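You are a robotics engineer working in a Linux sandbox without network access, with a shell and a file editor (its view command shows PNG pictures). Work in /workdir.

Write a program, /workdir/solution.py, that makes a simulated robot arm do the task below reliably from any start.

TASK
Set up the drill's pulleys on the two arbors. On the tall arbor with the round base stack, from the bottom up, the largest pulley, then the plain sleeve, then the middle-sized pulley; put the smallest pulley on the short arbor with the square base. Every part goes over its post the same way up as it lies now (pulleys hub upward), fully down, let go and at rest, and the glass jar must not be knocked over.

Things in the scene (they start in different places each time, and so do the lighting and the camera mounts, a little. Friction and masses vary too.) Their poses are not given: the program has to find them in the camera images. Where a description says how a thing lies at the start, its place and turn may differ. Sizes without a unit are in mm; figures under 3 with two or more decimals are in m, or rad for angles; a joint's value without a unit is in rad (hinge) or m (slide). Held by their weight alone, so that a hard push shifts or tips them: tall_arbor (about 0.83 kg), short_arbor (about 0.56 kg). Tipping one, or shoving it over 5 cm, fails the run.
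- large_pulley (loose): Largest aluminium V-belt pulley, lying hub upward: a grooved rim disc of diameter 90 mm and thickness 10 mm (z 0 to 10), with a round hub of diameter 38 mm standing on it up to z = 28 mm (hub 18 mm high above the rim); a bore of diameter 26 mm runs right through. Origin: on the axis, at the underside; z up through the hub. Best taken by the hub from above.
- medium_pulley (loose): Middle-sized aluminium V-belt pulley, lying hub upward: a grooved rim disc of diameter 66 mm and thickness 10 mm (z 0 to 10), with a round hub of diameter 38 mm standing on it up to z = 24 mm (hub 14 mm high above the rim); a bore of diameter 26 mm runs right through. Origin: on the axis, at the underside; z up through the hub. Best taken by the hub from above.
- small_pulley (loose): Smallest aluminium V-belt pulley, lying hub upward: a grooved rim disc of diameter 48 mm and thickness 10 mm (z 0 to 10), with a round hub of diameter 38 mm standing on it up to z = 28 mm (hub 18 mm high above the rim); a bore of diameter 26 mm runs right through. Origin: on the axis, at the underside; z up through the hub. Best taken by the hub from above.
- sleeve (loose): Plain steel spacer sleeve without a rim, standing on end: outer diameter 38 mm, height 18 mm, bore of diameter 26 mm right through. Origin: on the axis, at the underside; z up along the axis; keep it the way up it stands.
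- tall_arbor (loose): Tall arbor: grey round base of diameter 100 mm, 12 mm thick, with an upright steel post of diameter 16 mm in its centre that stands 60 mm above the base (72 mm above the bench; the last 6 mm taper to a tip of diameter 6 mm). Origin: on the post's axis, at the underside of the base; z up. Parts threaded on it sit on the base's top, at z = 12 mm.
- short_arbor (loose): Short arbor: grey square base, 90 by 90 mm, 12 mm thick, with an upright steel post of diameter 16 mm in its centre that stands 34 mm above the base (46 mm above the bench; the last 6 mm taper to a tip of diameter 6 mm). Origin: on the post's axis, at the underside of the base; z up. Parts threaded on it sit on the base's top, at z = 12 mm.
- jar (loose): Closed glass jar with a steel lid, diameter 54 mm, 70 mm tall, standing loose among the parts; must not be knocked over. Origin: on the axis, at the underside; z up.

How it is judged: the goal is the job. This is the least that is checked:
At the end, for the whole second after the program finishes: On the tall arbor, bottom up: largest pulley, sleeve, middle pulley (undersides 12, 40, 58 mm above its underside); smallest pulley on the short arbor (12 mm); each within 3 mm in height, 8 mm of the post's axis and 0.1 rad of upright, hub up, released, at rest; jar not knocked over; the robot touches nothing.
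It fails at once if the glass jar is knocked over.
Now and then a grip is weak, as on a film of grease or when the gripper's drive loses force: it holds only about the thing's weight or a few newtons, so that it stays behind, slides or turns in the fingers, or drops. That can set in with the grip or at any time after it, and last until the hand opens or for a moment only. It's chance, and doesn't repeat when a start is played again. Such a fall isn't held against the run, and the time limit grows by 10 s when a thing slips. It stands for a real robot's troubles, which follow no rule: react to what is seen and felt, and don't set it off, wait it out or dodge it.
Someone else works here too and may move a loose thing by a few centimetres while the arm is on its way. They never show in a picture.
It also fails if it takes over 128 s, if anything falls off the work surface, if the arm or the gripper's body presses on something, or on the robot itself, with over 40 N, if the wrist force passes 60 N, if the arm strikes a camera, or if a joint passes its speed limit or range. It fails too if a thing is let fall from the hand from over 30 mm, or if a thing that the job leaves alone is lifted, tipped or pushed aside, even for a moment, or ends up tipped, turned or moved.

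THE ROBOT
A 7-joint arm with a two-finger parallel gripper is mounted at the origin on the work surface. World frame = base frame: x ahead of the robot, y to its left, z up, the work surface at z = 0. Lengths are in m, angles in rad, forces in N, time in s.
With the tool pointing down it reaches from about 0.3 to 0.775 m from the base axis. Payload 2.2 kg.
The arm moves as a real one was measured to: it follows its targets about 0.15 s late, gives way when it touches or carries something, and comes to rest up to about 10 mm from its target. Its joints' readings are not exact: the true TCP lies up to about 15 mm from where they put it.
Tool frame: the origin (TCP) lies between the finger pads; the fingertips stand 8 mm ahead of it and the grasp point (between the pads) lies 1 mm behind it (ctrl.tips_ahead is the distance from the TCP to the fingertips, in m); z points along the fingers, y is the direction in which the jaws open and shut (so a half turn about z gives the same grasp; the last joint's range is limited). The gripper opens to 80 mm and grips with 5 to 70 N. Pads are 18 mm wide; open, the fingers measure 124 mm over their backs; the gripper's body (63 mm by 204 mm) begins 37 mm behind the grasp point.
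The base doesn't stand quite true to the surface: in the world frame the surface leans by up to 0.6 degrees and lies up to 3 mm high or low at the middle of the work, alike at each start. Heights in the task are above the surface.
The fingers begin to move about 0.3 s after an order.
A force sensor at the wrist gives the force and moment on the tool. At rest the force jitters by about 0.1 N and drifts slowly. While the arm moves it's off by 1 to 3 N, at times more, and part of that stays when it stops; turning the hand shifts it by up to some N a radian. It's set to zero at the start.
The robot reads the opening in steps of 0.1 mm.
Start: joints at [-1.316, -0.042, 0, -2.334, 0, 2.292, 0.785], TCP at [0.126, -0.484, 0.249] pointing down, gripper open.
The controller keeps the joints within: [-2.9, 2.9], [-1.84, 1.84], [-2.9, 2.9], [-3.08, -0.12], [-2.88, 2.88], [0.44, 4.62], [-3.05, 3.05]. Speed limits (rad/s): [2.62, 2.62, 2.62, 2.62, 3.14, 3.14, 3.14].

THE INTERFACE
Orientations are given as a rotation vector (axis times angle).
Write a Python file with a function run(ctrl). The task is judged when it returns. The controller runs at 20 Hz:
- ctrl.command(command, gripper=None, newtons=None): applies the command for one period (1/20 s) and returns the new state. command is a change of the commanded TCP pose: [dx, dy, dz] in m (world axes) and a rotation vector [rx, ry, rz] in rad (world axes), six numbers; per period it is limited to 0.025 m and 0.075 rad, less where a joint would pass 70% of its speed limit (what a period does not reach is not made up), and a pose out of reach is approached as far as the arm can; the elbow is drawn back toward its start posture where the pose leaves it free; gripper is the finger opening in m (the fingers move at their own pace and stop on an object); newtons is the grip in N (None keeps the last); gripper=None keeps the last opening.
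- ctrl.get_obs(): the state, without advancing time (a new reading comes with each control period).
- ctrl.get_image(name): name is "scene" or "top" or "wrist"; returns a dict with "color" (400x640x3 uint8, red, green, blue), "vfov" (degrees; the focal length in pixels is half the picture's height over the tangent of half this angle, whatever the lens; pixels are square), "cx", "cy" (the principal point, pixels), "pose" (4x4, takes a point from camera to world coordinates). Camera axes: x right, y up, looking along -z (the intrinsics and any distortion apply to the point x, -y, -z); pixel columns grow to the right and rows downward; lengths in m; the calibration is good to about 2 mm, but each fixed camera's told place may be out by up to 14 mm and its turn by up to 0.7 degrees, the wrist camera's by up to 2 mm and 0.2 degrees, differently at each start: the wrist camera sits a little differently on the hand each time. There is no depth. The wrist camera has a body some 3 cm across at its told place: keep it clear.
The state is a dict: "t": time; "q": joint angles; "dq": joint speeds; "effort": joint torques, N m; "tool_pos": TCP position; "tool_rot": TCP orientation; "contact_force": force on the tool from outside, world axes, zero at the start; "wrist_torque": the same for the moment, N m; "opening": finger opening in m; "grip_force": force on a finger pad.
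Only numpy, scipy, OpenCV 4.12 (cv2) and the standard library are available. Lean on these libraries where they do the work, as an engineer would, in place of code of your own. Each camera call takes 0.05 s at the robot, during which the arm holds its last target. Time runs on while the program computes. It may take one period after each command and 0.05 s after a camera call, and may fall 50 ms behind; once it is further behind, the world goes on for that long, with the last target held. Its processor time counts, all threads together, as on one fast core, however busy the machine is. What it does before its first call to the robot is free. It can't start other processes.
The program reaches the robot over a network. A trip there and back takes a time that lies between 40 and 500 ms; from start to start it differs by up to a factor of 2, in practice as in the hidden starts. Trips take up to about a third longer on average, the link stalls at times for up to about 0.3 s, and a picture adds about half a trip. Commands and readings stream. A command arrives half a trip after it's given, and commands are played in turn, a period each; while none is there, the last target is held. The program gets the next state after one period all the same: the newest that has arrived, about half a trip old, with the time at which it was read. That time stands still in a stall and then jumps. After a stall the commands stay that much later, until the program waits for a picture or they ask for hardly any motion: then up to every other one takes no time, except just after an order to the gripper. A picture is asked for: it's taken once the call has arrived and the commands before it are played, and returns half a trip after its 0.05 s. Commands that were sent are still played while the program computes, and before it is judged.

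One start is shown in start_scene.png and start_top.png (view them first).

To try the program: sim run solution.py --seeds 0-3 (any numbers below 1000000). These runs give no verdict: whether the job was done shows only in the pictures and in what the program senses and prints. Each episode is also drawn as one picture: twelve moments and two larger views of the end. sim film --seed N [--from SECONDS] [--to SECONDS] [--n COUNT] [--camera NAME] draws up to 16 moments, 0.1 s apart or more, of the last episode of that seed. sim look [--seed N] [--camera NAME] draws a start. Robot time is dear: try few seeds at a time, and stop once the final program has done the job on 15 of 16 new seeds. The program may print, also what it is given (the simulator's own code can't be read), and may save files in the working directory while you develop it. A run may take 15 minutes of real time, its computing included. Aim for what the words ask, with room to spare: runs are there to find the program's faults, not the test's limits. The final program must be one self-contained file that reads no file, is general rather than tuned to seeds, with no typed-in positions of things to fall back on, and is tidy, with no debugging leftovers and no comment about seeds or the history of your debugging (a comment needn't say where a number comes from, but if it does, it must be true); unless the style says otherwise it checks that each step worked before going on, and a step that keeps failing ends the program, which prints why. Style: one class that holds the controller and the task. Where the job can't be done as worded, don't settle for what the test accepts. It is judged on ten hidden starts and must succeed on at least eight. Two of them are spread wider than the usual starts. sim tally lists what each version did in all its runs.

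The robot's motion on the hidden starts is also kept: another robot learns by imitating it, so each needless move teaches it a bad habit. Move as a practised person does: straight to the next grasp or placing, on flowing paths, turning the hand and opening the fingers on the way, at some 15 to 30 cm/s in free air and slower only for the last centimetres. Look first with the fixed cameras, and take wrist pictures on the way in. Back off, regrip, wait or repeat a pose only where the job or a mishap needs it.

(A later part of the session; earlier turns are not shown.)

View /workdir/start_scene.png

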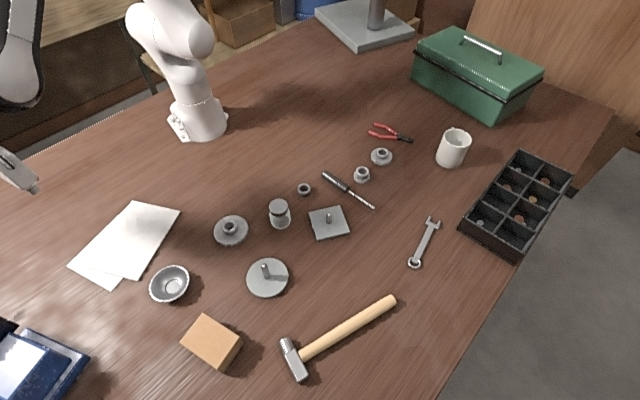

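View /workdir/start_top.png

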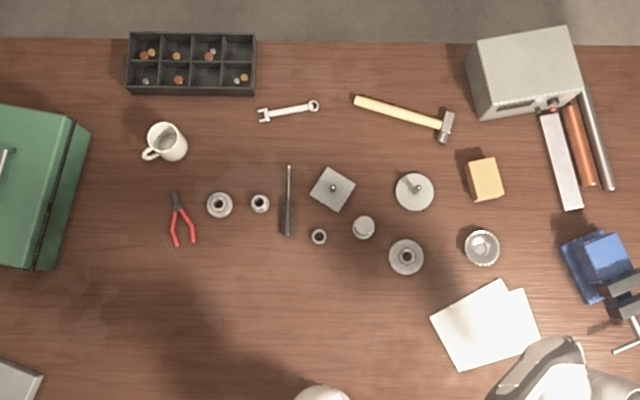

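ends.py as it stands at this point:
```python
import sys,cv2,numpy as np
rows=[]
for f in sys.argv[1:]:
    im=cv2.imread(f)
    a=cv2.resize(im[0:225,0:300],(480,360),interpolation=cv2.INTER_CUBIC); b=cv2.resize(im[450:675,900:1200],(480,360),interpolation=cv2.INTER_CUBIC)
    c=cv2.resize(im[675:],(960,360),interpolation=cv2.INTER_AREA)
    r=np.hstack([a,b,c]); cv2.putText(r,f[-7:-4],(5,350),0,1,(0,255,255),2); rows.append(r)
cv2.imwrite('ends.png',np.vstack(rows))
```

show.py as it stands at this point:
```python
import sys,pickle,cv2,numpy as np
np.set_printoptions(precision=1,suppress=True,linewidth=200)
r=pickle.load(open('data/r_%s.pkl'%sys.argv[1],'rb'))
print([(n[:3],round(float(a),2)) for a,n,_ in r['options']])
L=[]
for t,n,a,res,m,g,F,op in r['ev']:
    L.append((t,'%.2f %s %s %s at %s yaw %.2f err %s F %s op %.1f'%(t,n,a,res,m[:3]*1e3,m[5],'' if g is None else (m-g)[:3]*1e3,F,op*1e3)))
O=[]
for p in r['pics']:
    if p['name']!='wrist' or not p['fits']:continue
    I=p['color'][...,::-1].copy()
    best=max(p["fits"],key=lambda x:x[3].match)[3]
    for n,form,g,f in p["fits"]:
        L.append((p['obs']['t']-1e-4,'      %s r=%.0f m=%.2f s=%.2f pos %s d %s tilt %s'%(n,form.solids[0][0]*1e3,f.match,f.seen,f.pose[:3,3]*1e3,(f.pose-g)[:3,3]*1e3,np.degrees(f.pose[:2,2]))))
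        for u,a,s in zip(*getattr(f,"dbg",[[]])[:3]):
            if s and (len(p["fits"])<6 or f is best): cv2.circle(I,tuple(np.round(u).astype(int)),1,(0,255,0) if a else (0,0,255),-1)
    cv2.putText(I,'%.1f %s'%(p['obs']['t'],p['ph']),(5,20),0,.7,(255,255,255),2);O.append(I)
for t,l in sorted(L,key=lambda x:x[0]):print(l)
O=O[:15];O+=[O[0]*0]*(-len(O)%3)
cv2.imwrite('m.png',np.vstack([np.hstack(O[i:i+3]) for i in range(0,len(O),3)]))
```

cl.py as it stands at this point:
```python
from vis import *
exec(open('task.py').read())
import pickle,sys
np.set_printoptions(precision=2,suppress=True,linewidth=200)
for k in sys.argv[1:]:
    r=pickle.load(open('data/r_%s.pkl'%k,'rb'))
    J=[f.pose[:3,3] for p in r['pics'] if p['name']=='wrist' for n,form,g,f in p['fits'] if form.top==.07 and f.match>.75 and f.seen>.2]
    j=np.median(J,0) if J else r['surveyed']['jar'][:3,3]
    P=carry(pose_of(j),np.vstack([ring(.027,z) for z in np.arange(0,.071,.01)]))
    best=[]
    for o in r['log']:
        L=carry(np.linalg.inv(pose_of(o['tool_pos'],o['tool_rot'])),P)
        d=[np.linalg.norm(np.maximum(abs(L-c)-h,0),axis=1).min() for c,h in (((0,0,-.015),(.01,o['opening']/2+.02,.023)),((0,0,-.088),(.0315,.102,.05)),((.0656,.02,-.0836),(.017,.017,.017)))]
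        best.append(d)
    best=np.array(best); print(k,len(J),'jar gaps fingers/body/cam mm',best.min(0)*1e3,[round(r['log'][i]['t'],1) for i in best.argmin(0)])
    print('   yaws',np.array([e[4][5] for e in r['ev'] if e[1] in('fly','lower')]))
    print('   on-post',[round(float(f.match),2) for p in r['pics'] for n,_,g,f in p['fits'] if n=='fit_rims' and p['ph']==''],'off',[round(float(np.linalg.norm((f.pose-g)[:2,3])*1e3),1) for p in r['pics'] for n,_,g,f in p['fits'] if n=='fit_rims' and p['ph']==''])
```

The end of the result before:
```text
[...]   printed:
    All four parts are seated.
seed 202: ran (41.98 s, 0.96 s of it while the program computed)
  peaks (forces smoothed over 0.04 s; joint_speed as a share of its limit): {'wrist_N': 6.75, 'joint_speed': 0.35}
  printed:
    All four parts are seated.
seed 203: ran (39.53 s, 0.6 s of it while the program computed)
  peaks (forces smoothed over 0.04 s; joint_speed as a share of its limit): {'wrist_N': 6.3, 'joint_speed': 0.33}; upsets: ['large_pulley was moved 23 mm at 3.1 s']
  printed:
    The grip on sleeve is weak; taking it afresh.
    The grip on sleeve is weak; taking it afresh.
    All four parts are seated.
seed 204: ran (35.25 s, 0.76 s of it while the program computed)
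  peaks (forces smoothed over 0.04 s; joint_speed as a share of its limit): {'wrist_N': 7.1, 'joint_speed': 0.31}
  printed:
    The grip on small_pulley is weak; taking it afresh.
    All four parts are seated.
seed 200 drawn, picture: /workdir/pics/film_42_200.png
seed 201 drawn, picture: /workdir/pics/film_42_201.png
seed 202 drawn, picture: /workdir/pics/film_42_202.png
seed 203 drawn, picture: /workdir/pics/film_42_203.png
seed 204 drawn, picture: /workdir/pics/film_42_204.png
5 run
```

```bash
cd /workdir && python3 ends.py pics/film_42_20{0,1,2,3,4}.png
```

View /workdir/ends.png

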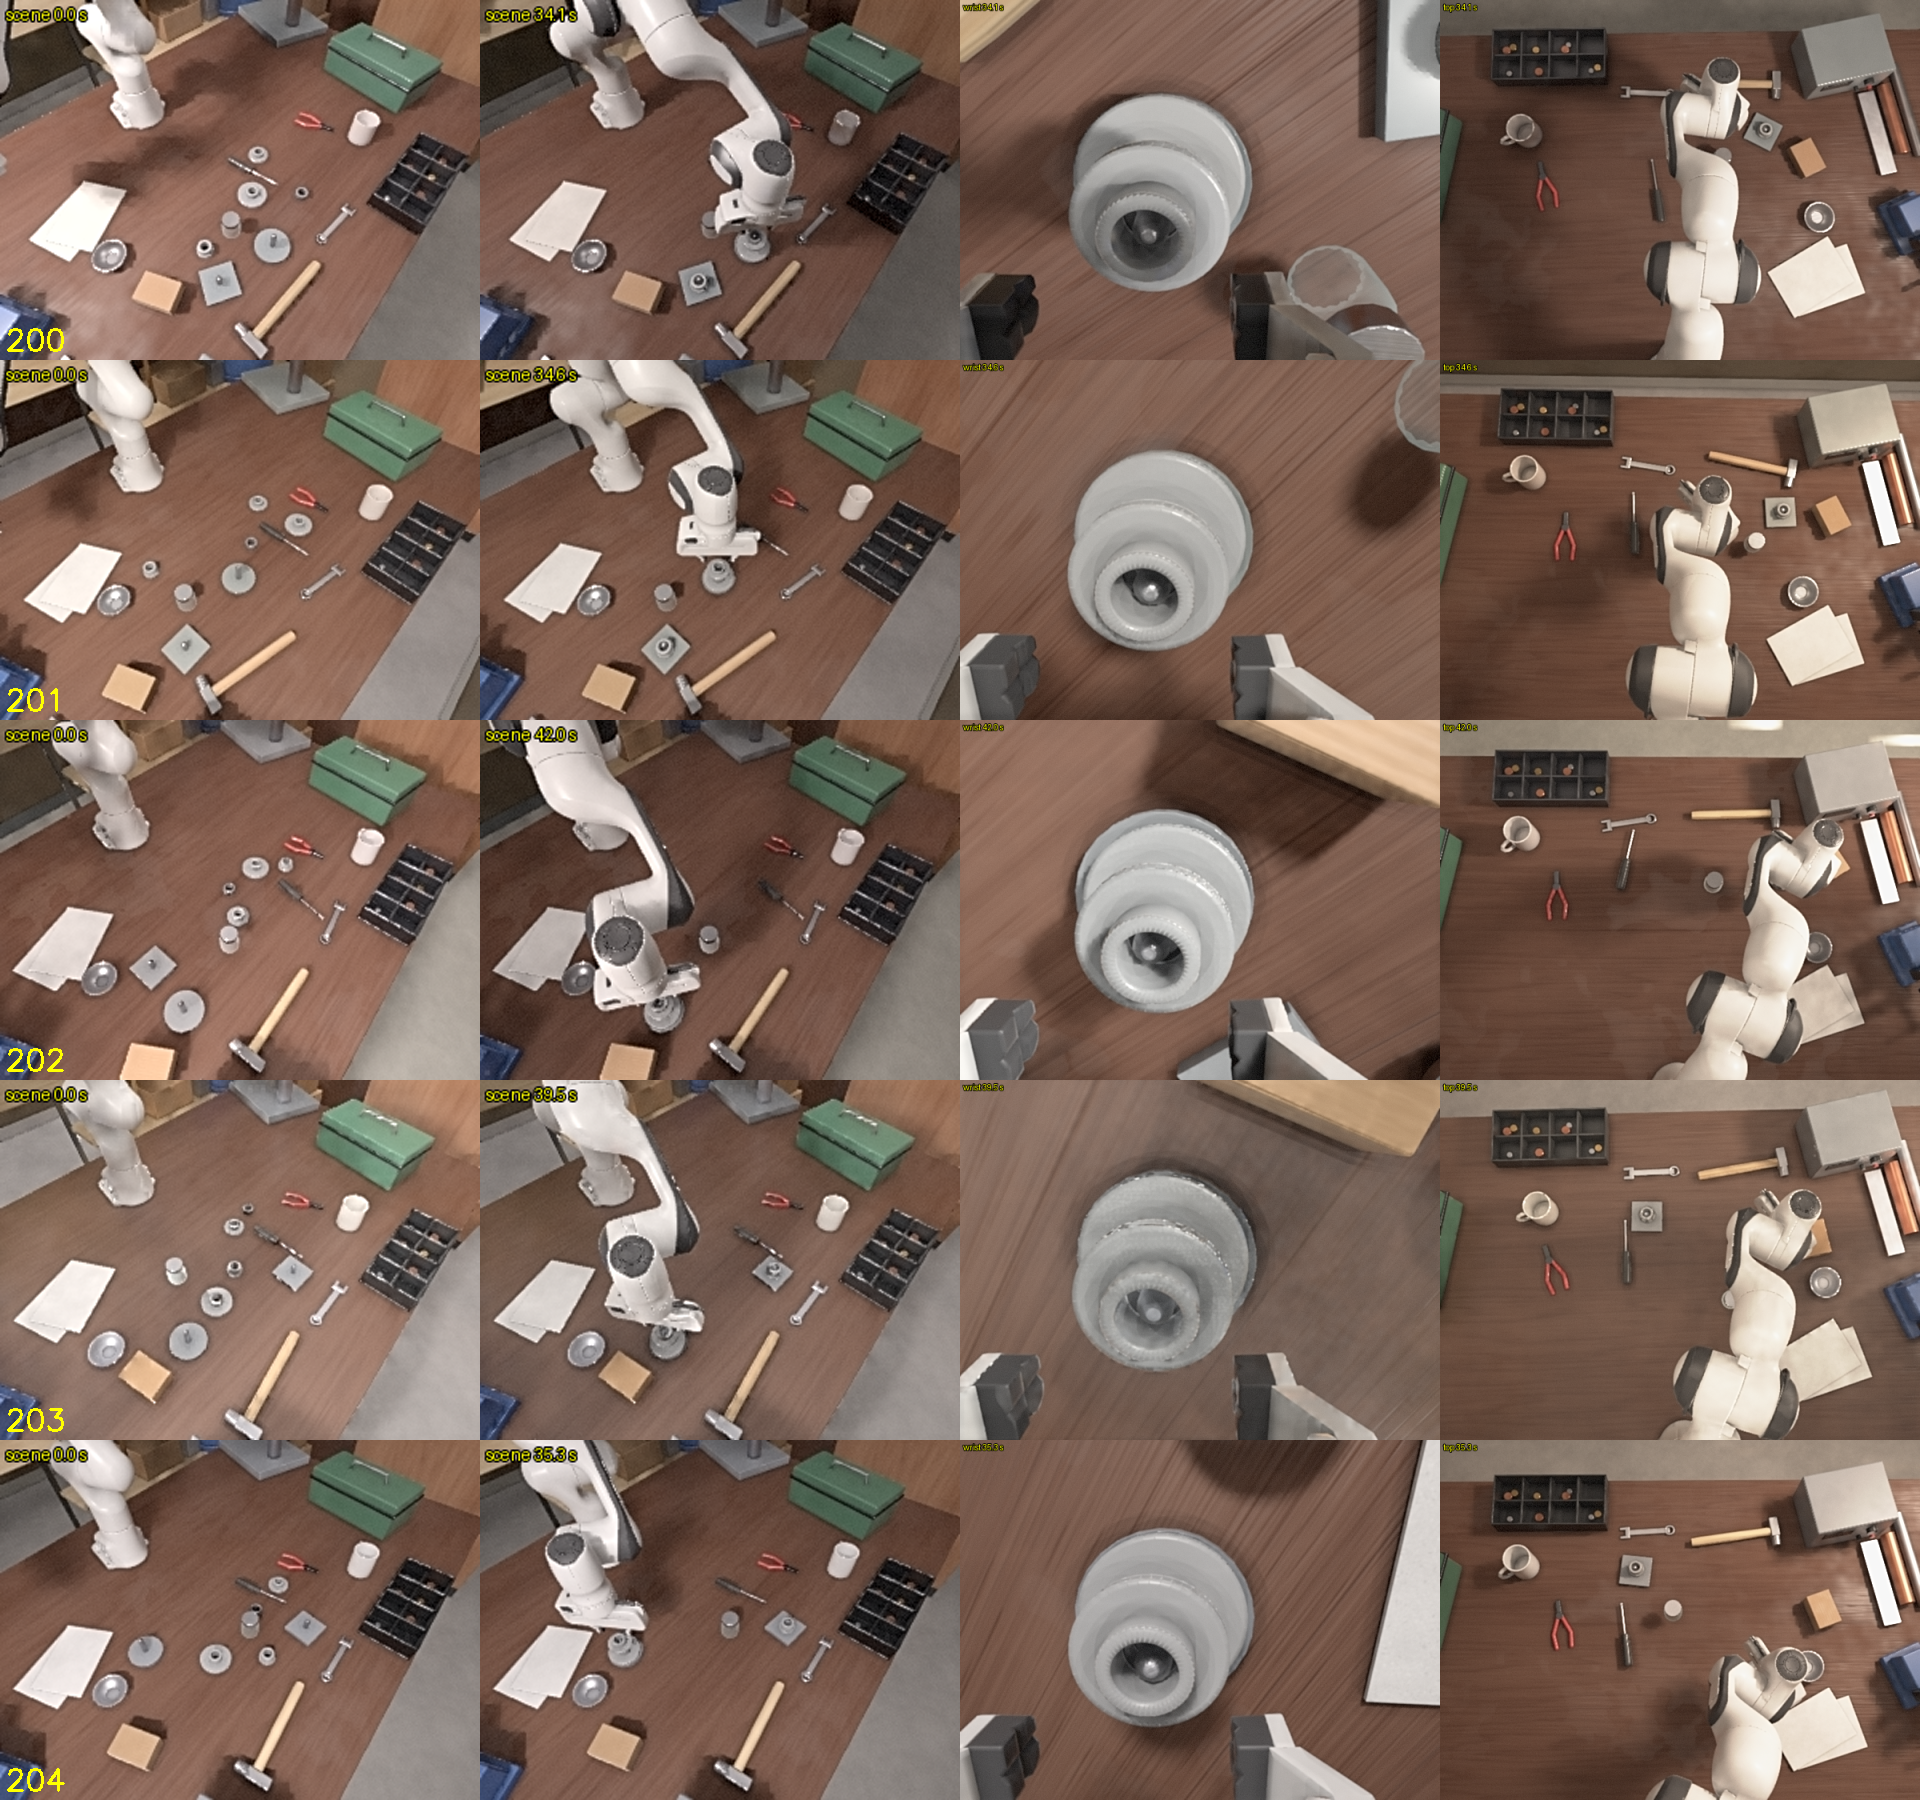

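```bash
cd /workdir && sim run solution.py --seeds 205-210 && python3 ends.py pics/film_*_20{5,6,7,8,9}.png pics/film_*_210.png; python3 -c "
import cv2,numpy as np
cv2.imwrite('m.png',cv2.resize(np.vstack([cv2.imread('pics/film_42_%d.png'%s)[225:675] for s in (202,203)]),None,fx=1.5,fy=1.5))"
```

View /workdir/ends.png

View /workdir/m.png

```text
seed 205: ran (32.51 s, 0.68 s of it while the program computed)
  peaks (forces smoothed over 0.04 s; joint_speed as a share of its limit): {'wrist_N': 6.98, 'joint_speed': 0.39}; upsets: ['large_pulley was moved 21 mm at 6.6 s']
  printed:
    All four parts are seated.
seed 206: ran (38.27 s, 0.51 s of it while the program computed)
  peaks (forces smoothed over 0.04 s; joint_speed as a share of its limit): {'wrist_N': 12.54, 'joint_speed': 0.38}; upsets: ['large_pulley was moved 22 mm at 3.3 s']
  printed:
    The grip on small_pulley is weak; taking it afresh.
    The grip on sleeve is weak; taking it afresh.
    All four parts are seated.
seed 207: ran (47.91 s, 1.84 s of it while the program computed)
  peaks (forces smoothed over 0.04 s; joint_speed as a share of its limit): {'wrist_N': 6.54, 'joint_speed': 0.27}; upsets: ['large_pulley was moved 16 mm at 10.3 s']
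  printed:
    medium_pulley is not where it was expected.
    All four parts are seated.
seed 208: ran (35.83 s, 0.74 s of it while the program computed)
  peaks (forces smoothed over 0.04 s; joint_speed as a share of its limit): {'wrist_N': 8.63, 'joint_speed': 0.37}
  printed:
    All four parts are seated.
seed 209: ran (34.5 s, 0.72 s of it while the program computed)
  peaks (forces smoothed over 0.04 s; joint_speed as a share of its limit): {'wrist_N': 8.26, 'joint_speed': 0.34}
  printed:
    All four parts are seated.
seed 210: ran (37.2 s, 0.99 s of it while the program computed)
  peaks (forces smoothed over 0.04 s; joint_speed as a share of its limit): {'wrist_N': 6.83, 'joint_speed': 0.41}; upsets: ['large_pulley was moved 23 mm at 4.2 s']
  printed:
    All four parts are seated.
seed 205 drawn, picture: /workdir/pics/film_48_205.png
seed 206 drawn, picture: /workdir/pics/film_48_206.png
seed 207 drawn, picture: /workdir/pics/film_48_207.png
seed 208 drawn, picture: /workdir/pics/film_48_208.png
seed 209 drawn, picture: /workdir/pics/film_48_209.png
seed 210 drawn, picture: /workdir/pics/film_48_210.png
6 run
```

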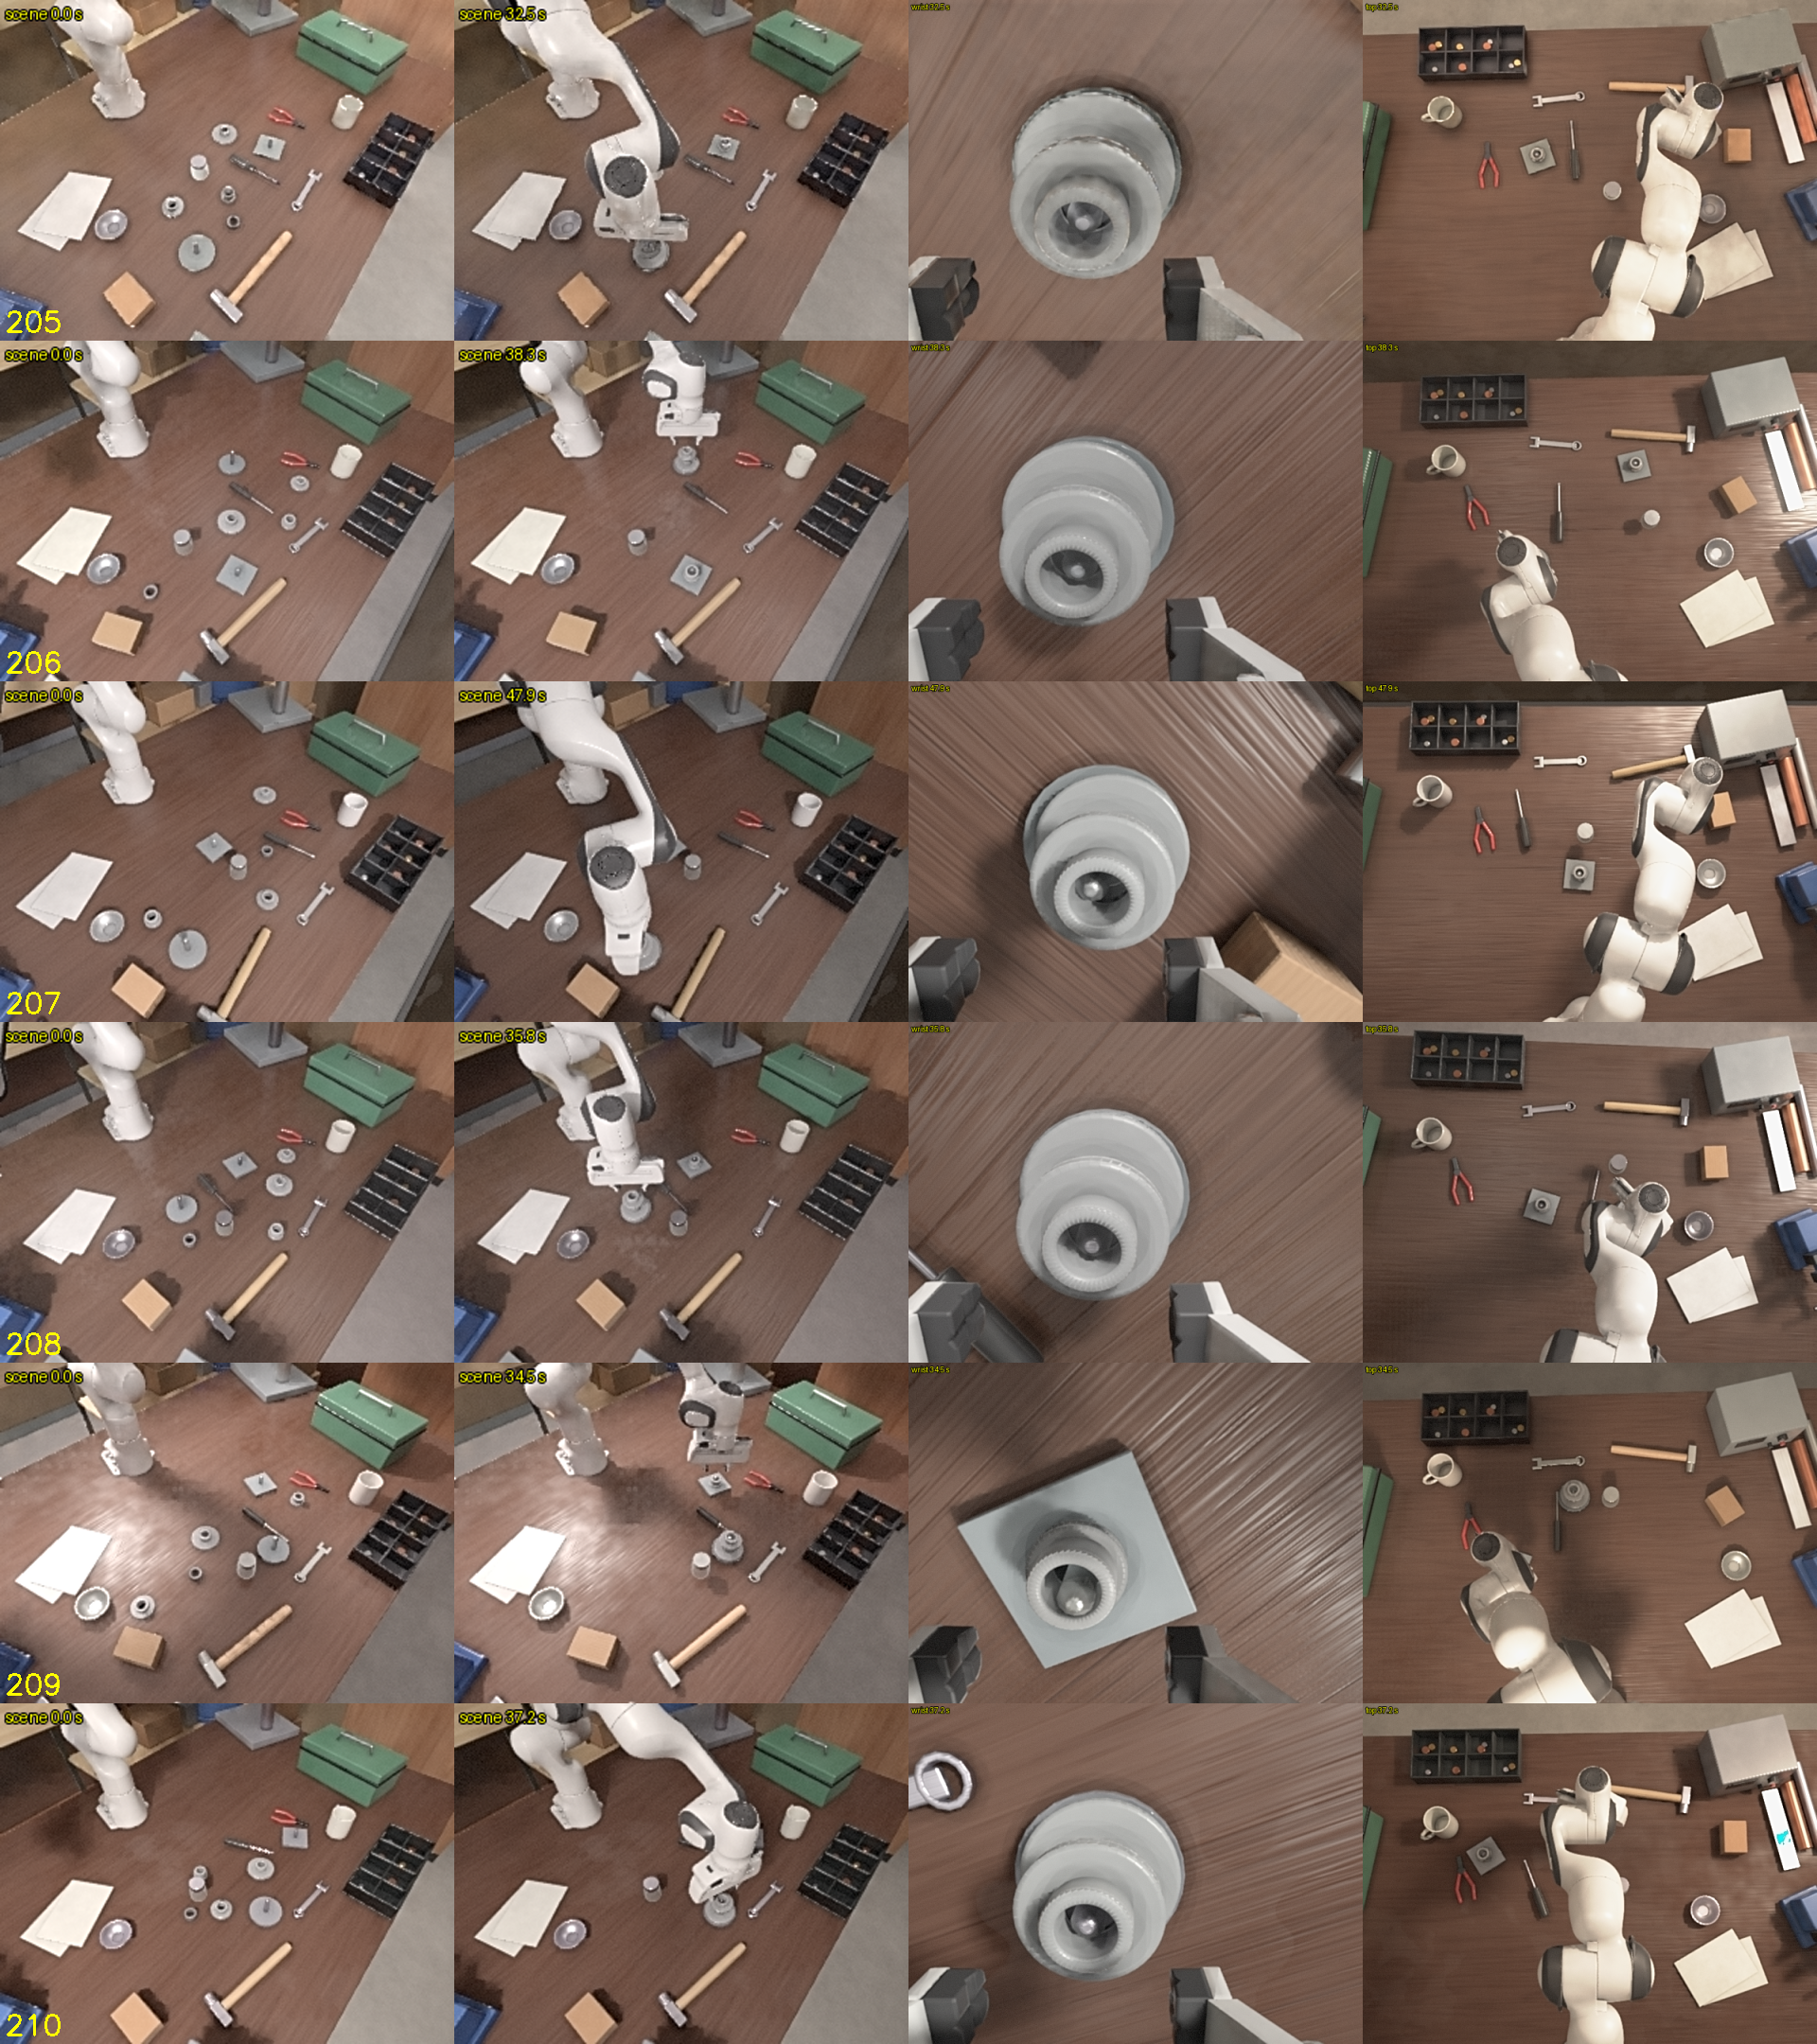

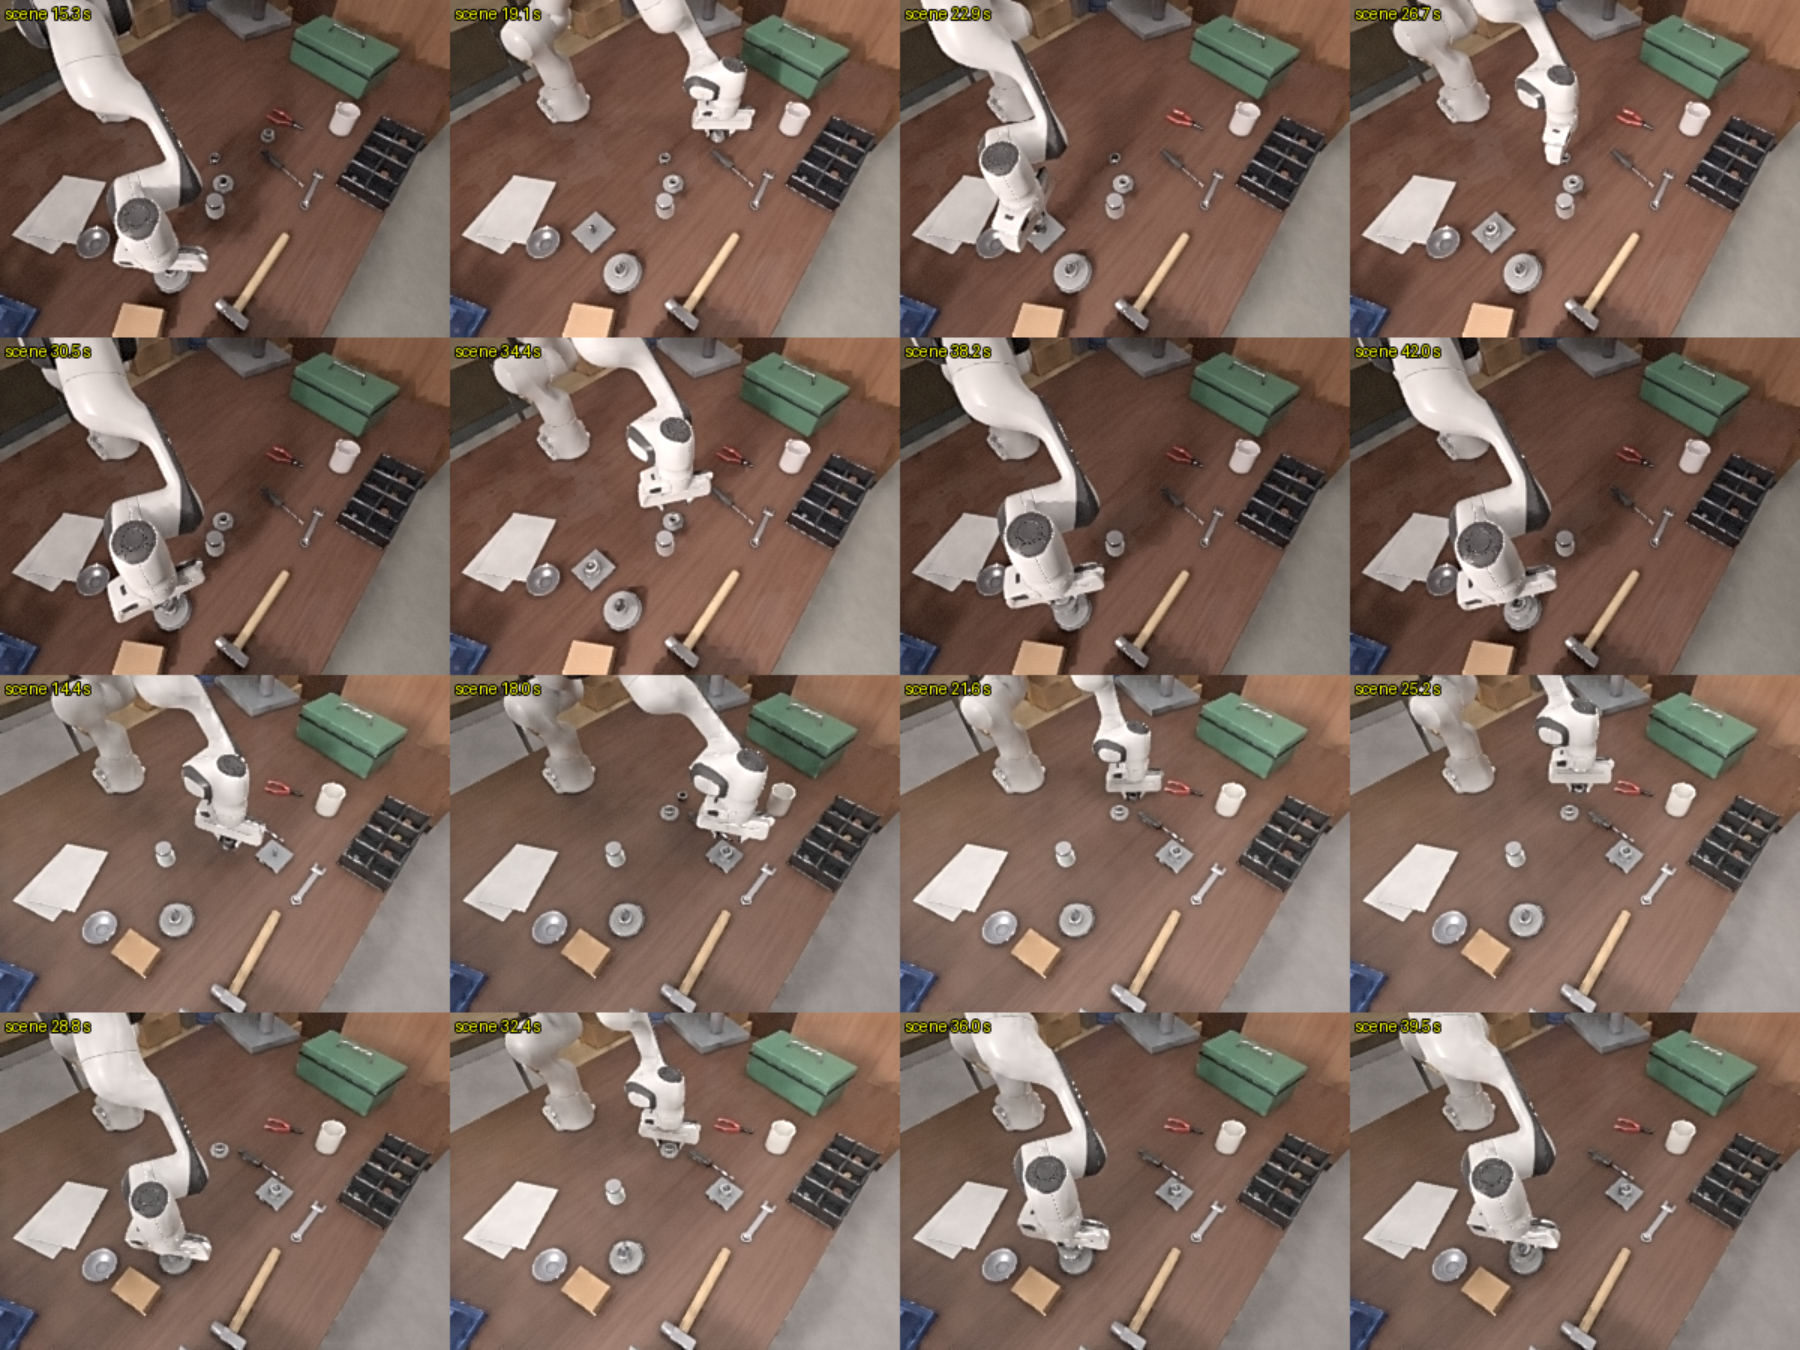

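```bash
cd /workdir && sim film --seed 207 --from 35 --to 42.5 --n 16 --camera wrist; sim film --seed 209 --from 0 --to 34 --n 12 --camera top
```

```text
picture: /workdir/pics/part_4_207.png
picture: /workdir/pics/part_5_209.png
```

View /workdir/pics/part_4_207.png

View /workdir/pics/part_5_209.png

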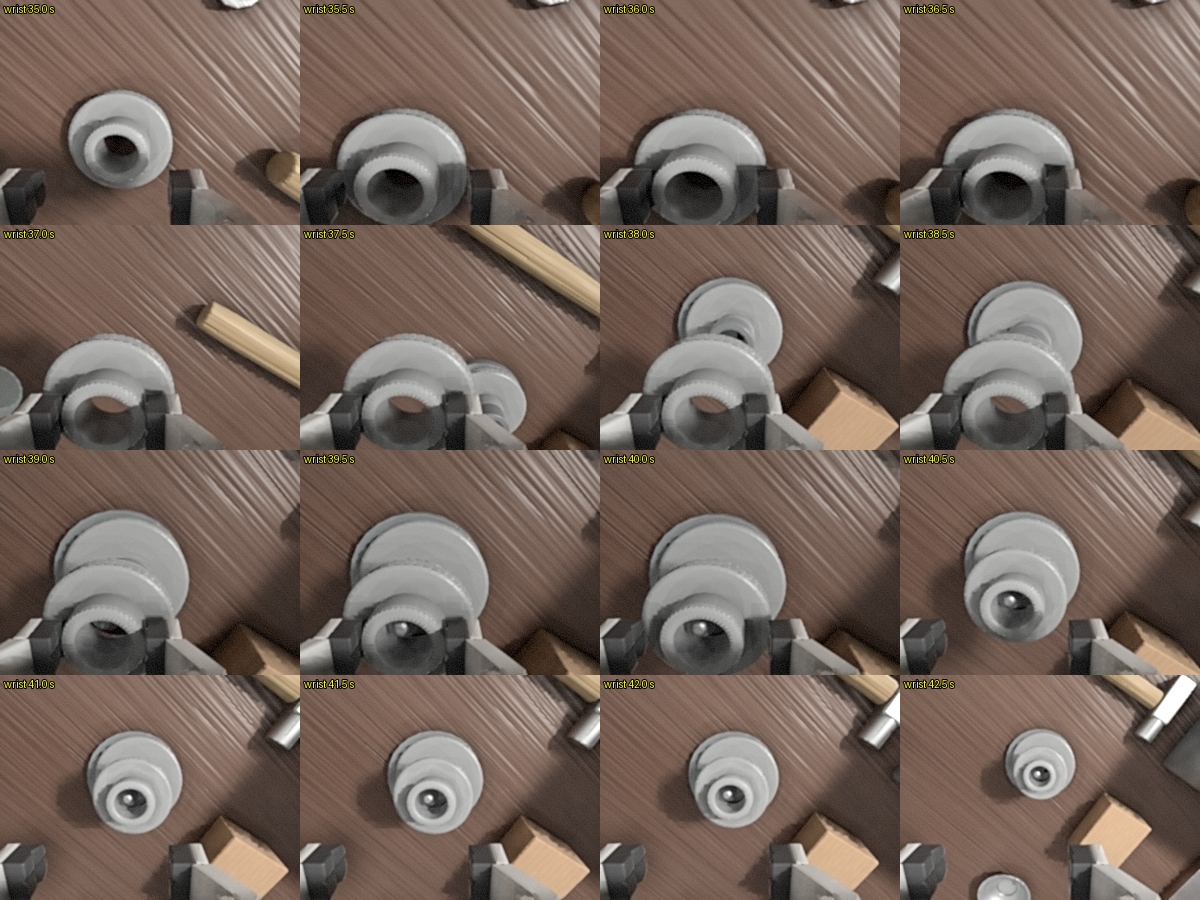

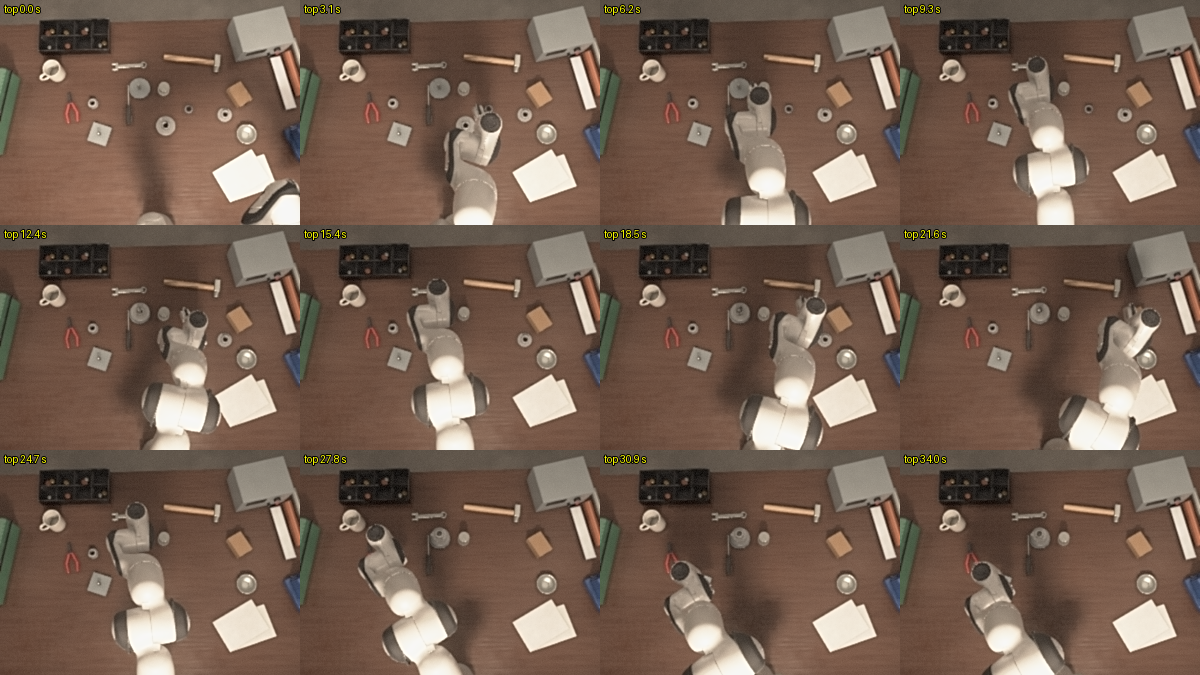

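```bash
cd /workdir && sim run dev.py --seeds 207 | tee o.txt; p=$(grep -o 'r_[0-9]*' o.txt | cut -c3-); python3 show.py $p | grep -v "r=33 m=0.0"; python3 cl.py $p
```

```text
seed 207: ran (43.41 s, 0.98 s of it while the program computed)
  peaks (forces smoothed over 0.04 s; joint_speed as a share of its limit): {'wrist_N': 8.81, 'joint_speed': 0.27}; upsets: ['large_pulley was moved 16 mm at 10.3 s']
  printed:
    The grip on medium_pulley is weak; taking it afresh.
    All four parts are seated.
    data/r_19427.pkl
seed 207 drawn, picture: /workdir/pics/film_49_207.png
1 run
[('lar', 1.12), ('lar', 0.55), ('med', 1.19), ('sma', 1.04), ('sma', 0.4), ('sle', 1.12), ('tal', 1.44), ('tal', 0.44), ('sho', 1.07), ('sho', 0.0), ('sho', 0.15), ('jar', 1.25), ('jar', 0.22)]
3.02 fly [] True at [ 478.8 -289.8  136.4] yaw 0.36 err [-14.9  -1.   33.4] F [-0.3  1.6  1.6] op 58.0
      locate r=24 m=0.93 s=1.00 pos [ 507.4 -293.8    3.3] d [13.7 -5.   3.3] tilt [-1.1  0.9]
      locate r=50 m=0.17 s=0.36 pos [ 601.3 -279.7    0.3] d [-27.1  -5.2  -0.2] tilt [0. 0.]
3.21 sight_part ['small_pulley'] True at [ 494.  -284.2  109.8] yaw 0.44 err  F [ 0.8  1.9 -1.3] op 58.0
4.31 lower [] True at [ 509.  -295.3   30.8] yaw 0.48 err [ 1.6 -1.6  3.9] F [-0. -0. -0.] op 58.0
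5.01 close_fingers [] True at [ 508.7 -295.4   26.6] yaw 0.49 err  F [-1.2  0.8  2.3] op 37.7
6.91 fly [] True at [441.1   4.6 112.5] yaw 0.51 err [  7.1 -11.5  10.8] F [-1.   1.9 -0.3] op 37.7
      fit_rims r=24 m=0.57 s=1.00 pos [439.2  14.5  85.5] d [ 1.1  0.8 -1.6] tilt [ 0.6 -0.5]
      locate r=45 m=0.99 s=0.75 pos [448.  18.   4.] d [14.1  2.   1.1] tilt [0. 0.]
      locate r=27 m=0.15 s=0.28 pos [561.6  -6.9   2.8] d [-7.3 -6.1  0.1] tilt [0. 0.]
7.10 sight_arbor ['short_arbor'] True at [436.8  17.8 106.1] yaw 0.50 err  F [-0.9  1.7 -0.8] op 37.7
8.66 lower [] True at [449.3  17.5  39.4] yaw 0.48 err [ 2.3  0.1 -1. ] F [-1.2  0.6  3.5] op 37.7
9.16 open_fingers [] None at [449.9  17.3  39.1] yaw 0.49 err  F [ 0.2  0.4 -0.1] op 44.6
      fit_rims r=24 m=0.54 s=1.00 pos [450.9  17.9  14.4] d [ 2.9 -0.1 -1.6] tilt [0. 0.]
9.35 sight_on_post ['small_pulley', 'short_arbor'] True at [449.8  16.8  39. ] yaw 0.49 err  F [-0.5  0.2  0. ] op 57.5
11.34 fly [] True at [390.4 330.6 132.6] yaw 0.50 err [ -1.5 -19.   22.6] F [-0.1  1.4  0.8] op 58.0
      locate r=45 m=0.90 s=1.00 pos [418.1 354.5   8.4] d [26.1  4.9  4.4] tilt [-1.4 -0.8]
11.56 sight_part ['large_pulley'] True at [389.3 350.9 116.2] yaw 0.49 err  F [-1.1  0.8  0.9] op 58.0
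12.77 lower [] True at [420.  356.5  38.7] yaw 0.49 err [2.  2.1 4.7] F [-0.3  0.1 -0.4] op 58.0
13.47 close_fingers [] True at [421.1 356.   34.4] yaw 0.49 err  F [-1.8 -1.   4.4] op 37.6
16.72 fly [] True at [ 635.7 -261.9  150. ] yaw 0.90 err [-12.2  10.   17.7] F [ 0.6 -1.3 -1.8] op 37.6
      fit_rims r=45 m=0.62 s=1.00 pos [ 639.7 -276.2  114.6] d [-0.8 -0.8 -1.7] tilt [-1.7  0.7]
      locate r=50 m=0.93 s=0.47 pos [ 643.6 -279.8    6.5] d [-2.2 -5.1  2.5] tilt [0. 0.]
16.90 sight_arbor ['tall_arbor'] True at [ 646.4 -275.7  133.3] yaw 0.92 err  F [ 0.6 -1.2 -1.9] op 37.6
18.56 lower [] True at [ 648.9 -276.7   45.5] yaw 0.93 err [ 2.5 -0.5 -1.1] F [-1.4  0.8  1.9] op 37.6
19.06 open_fingers [] None at [ 650.  -276.9   44.9] yaw 0.93 err  F [-0.6  0.3 -0.2] op 44.6
      fit_rims r=45 m=0.46 s=1.00 pos [ 646.7 -280.9   16.4] d [ 3.1 -1.1 -2. ] tilt [0. 0.]
19.24 sight_on_post ['large_pulley', 'tall_arbor'] True at [ 650.  -276.8   44.8] yaw 0.93 err  F [-0.4  0.2 -0.2] op 57.4
21.69 fly [] True at [589.7 120.1 115.3] yaw 1.30 err [ 3.1 -9.  15.9] F [-1.3  1.1  0.8] op 58.0
      locate r=19 m=0.88 s=1.00 pos [590.9 127.4   6.2] d [ 4.3 -1.7  2.2] tilt [-1.9 -0.3]
      locate r=27 m=0.50 s=0.10 pos [575.8  -5.6   3.6] d [ 5.5 -4.8  0.1] tilt [0. 0.]
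      locate r=45 m=0.35 s=0.09 pos [447.6  17.6   3.9] d [-0.4 -0.4 -0.1] tilt [0. 0.]
21.88 sight_part ['sleeve'] True at [587.5 133.  105.8] yaw 1.31 err  F [-2.1  0.   0.3] op 58.0
22.94 lower [] True at [592.  127.9  25.5] yaw 1.31 err [1.7 0.7 4.3] F [-0.2 -0.  -0. ] op 58.0
23.64 close_fingers [] True at [592.5 127.1  21.5] yaw 1.31 err  F [-0.7  0.2  1.6] op 37.8
25.88 fly [] True at [ 635.7 -267.4  142.9] yaw 1.01 err [-8.1 12.  18.7] F [ 0.9 -0.7 -0.8] op 37.8
      fit_rims r=19 m=0.66 s=1.00 pos [ 639.5 -279.9  117.4] d [-0.2  0.6 -2.3] tilt [-1.1  1.8]
      locate r=50 m=0.65 s=0.85 pos [ 644.  -280.2    9.7] d [ 0.4 -0.4  3.2] tilt [0. 0.]
26.08 sight_arbor ['tall_arbor'] True at [ 642.3 -284.   125.6] yaw 1.00 err  F [-1.1 -0.  -2.4] op 37.8
27.54 lower [] True at [ 645.2 -280.5   62.1] yaw 1.00 err [ 0.8  0.1 -5.6] F [-0.7  0.5 -1. ] op 37.8
28.18 open_fingers [] None at [ 648.1 -281.2   61. ] yaw 1.00 err  F [-0.7  0.   0.1] op 47.9
      fit_rims r=19 m=0.43 s=1.00 pos [ 648.2 -278.    49.1] d [ 4.3  2.2 -0.6] tilt [0. 0.]
28.48 sight_on_post ['sleeve', 'tall_arbor'] True at [ 648.8 -281.3   61.6] yaw 1.00 err  F [-0.6 -0.1 -0.1] op 58.0
30.33 fly [] True at [695.6 -18.5 126.2] yaw 0.82 err [-7.2 -8.4 19. ] F [-1.1  0.4 -0.1] op 58.0
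      locate r=33 m=0.88 s=1.00 pos [704.5 -13.3   8.2] d [ 1.7 -3.3  3. ] tilt [-1.4  0. ]
      locate r=27 m=1.00 s=0.22 pos [573.8  -5.7   4.6] d [ 1.6 -3.9  0.2] tilt [0. 0.]
30.52 sight_part ['medium_pulley'] True at [700.   -6.3 113.4] yaw 0.80 err  F [ 0.2 -0.1  0.4] op 58.0
31.57 lower [] True at [706.2 -14.   33.6] yaw 0.78 err [ 1.8 -0.7  3.7] F [ 0.1 -0.  -0. ] op 58.0
32.27 close_fingers [] True at [706.6 -14.   30.1] yaw 0.78 err  F [-0.9 -0.   1. ] op 37.5
32.42 fly [] False at [706.6 -14.   30.1] yaw 0.78 err [  61.8  265.4 -103.8] F [-0.4 -0.   0.3] op 37.8
32.98 open_fingers [] None at [706.8 -14.   30.5] yaw 0.78 err  F [-0.4 -0.2  0.1] op 44.1
33.02 lower [] True at [707.  -14.   30.6] yaw 0.78 err [ 0.4 -0.   0.6] F [-0.2 -0.2 -0.1] op 48.7
33.73 close_fingers [] True at [707.  -14.   30.3] yaw 0.78 err  F [-0.5 -0.   0.3] op 37.4
33.73 regrip [] True at [707.  -14.   30.3] yaw 0.78 err  F [-0.5 -0.   0.3] op 37.4
35.48 fly [] True at [ 642.9 -269.2  150.6] yaw 0.77 err [-2.1 10.  16.4] F [-1.3 -2.  -1.7] op 37.4
      fit_rims r=33 m=0.50 s=1.00 pos [ 640.  -279.9  120.4] d [ 0.6  0.8 -2.2] tilt [-0.1  0.7]
      locate r=50 m=0.89 s=0.60 pos [ 644.  -280.8   10.3] d [ 0.  -0.5  0.6] tilt [0. 0.]
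35.67 sight_arbor ['tall_arbor'] True at [ 640.7 -282.4  136.5] yaw 0.77 err  F [-1.2 -1.6 -1.4] op 37.4
36.77 lower [] True at [ 644.3 -280.8   87.1] yaw 0.78 err [-0.1 -0.2 -5.9] F [ 0.3 -0.2 -2.3] op 37.4
37.33 open_fingers [] None at [ 646.2 -281.1   87.5] yaw 0.78 err  F [-0.4 -0.  -0.1] op 49.0
      fit_rims r=33 m=0.46 s=1.00 pos [ 645.6 -280.8   64.1] d [ 1.6 -0.1 -4.1] tilt [0. 0.]
37.52 sight_on_post ['medium_pulley', 'tall_arbor'] False at [ 646.6 -281.2   87.9] yaw 0.78 err  F [-0.4 -0.1 -0. ] op 57.8
38.62 fly [] True at [ 642.3 -278.9  164.8] yaw 0.78 err [-1.4  2.2  0.5] F [-0.5 -0.1 -0.5] op 58.0
      locate r=33 m=0.60 s=1.00 pos [ 644.8 -283.3   62.6] d [ 1.  -2.2  0.2] tilt [-0.4  0.8]
      locate r=33 m=0.60 s=1.00 pos [ 644.8 -283.3   62.6] d [ 1.  -2.2  0.2] tilt [-0.4  0.8]
      locate r=33 m=0.33 s=1.00 pos [ 627.2 -302.6   14.5] d [-16.7 -21.5   9.1] tilt [ 6.5 14.6]
      locate r=33 m=0.26 s=1.00 pos [ 629.8 -283.4   32.2] d [-14.1  -2.3  17.1] tilt [  4.7 -31.3]
      locate r=33 m=0.24 s=1.00 pos [ 620.2 -283.1   12.2] d [-23.7  -2.   -2.8] tilt [ 17.3 -17.2]
      locate r=33 m=0.32 s=1.00 pos [ 628.5 -301.9   17.1] d [-15.3 -20.8   2. ] tilt [ 5.7 15.3]
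      locate r=33 m=0.33 s=1.00 pos [ 633.  -299.5   24.8] d [-10.8 -18.4   9.7] tilt [ 1.5 15.4]
      locate r=33 m=0.26 s=1.00 pos [ 626.9 -302.7   13.9] d [-16.9 -21.6  -1.2] tilt [-3.9  3. ]
      locate r=33 m=0.24 s=1.00 pos [ 629.1 -301.6   17.9] d [-14.7 -20.5   2.8] tilt [-4.1 -1.3]
      locate r=19 m=0.33 s=1.00 pos [ 626.5 -305.8   -1.4] d [-17.3 -24.7  -6.8] tilt [-1.5 11.8]
      locate r=50 m=0.56 s=1.00 pos [ 643.7 -281.5   10. ] d [-0.3 -0.8 -0.3] tilt [0. 0.]
      fit_rims r=33 m=0.51 s=1.00 pos [ 645.6 -282.3   64.5] d [ 1.6 -1.5 -3.8] tilt [0. 0.]
38.81 sight_on_post ['medium_pulley', 'tall_arbor'] True at [ 641.6 -278.6  163.8] yaw 0.78 err  F [-0.6  0.2 -0.1] op 58.0
38.81 sight_part ['medium_pulley', 'tall_arbor'] True at [ 641.6 -278.6  163.8] yaw 0.78 err  F [-0.6  0.2 -0.1] op 58.0
40.12 lower [] True at [ 647.9 -283.5   91.5] yaw 0.78 err [ 2.2 -1.2  5. ] F [-0.2 -0.4  0.1] op 58.0
40.82 close_fingers [] True at [ 647.8 -283.    86.3] yaw 0.78 err  F [-0.8  0.3  0.3] op 37.4
41.32 open_fingers [] None at [ 647.8 -283.    86.3] yaw 0.78 err  F [-0.7  0.1  0. ] op 44.3
19427 1 jar gaps fingers/body/cam mm [34.05 28.73 35.8 ] [21.2, 31.4, 9.7]
   yaws [0.36 0.48 0.51 0.48 0.5  0.49 0.9  0.93 1.3  1.31 1.01 1.   0.82 0.78 0.78 0.78 0.77 0.78 0.78 0.78]
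   on-post [0.54, 0.46, 0.43, 0.46] off [2.9, 3.3, 4.8, 1.6]
```

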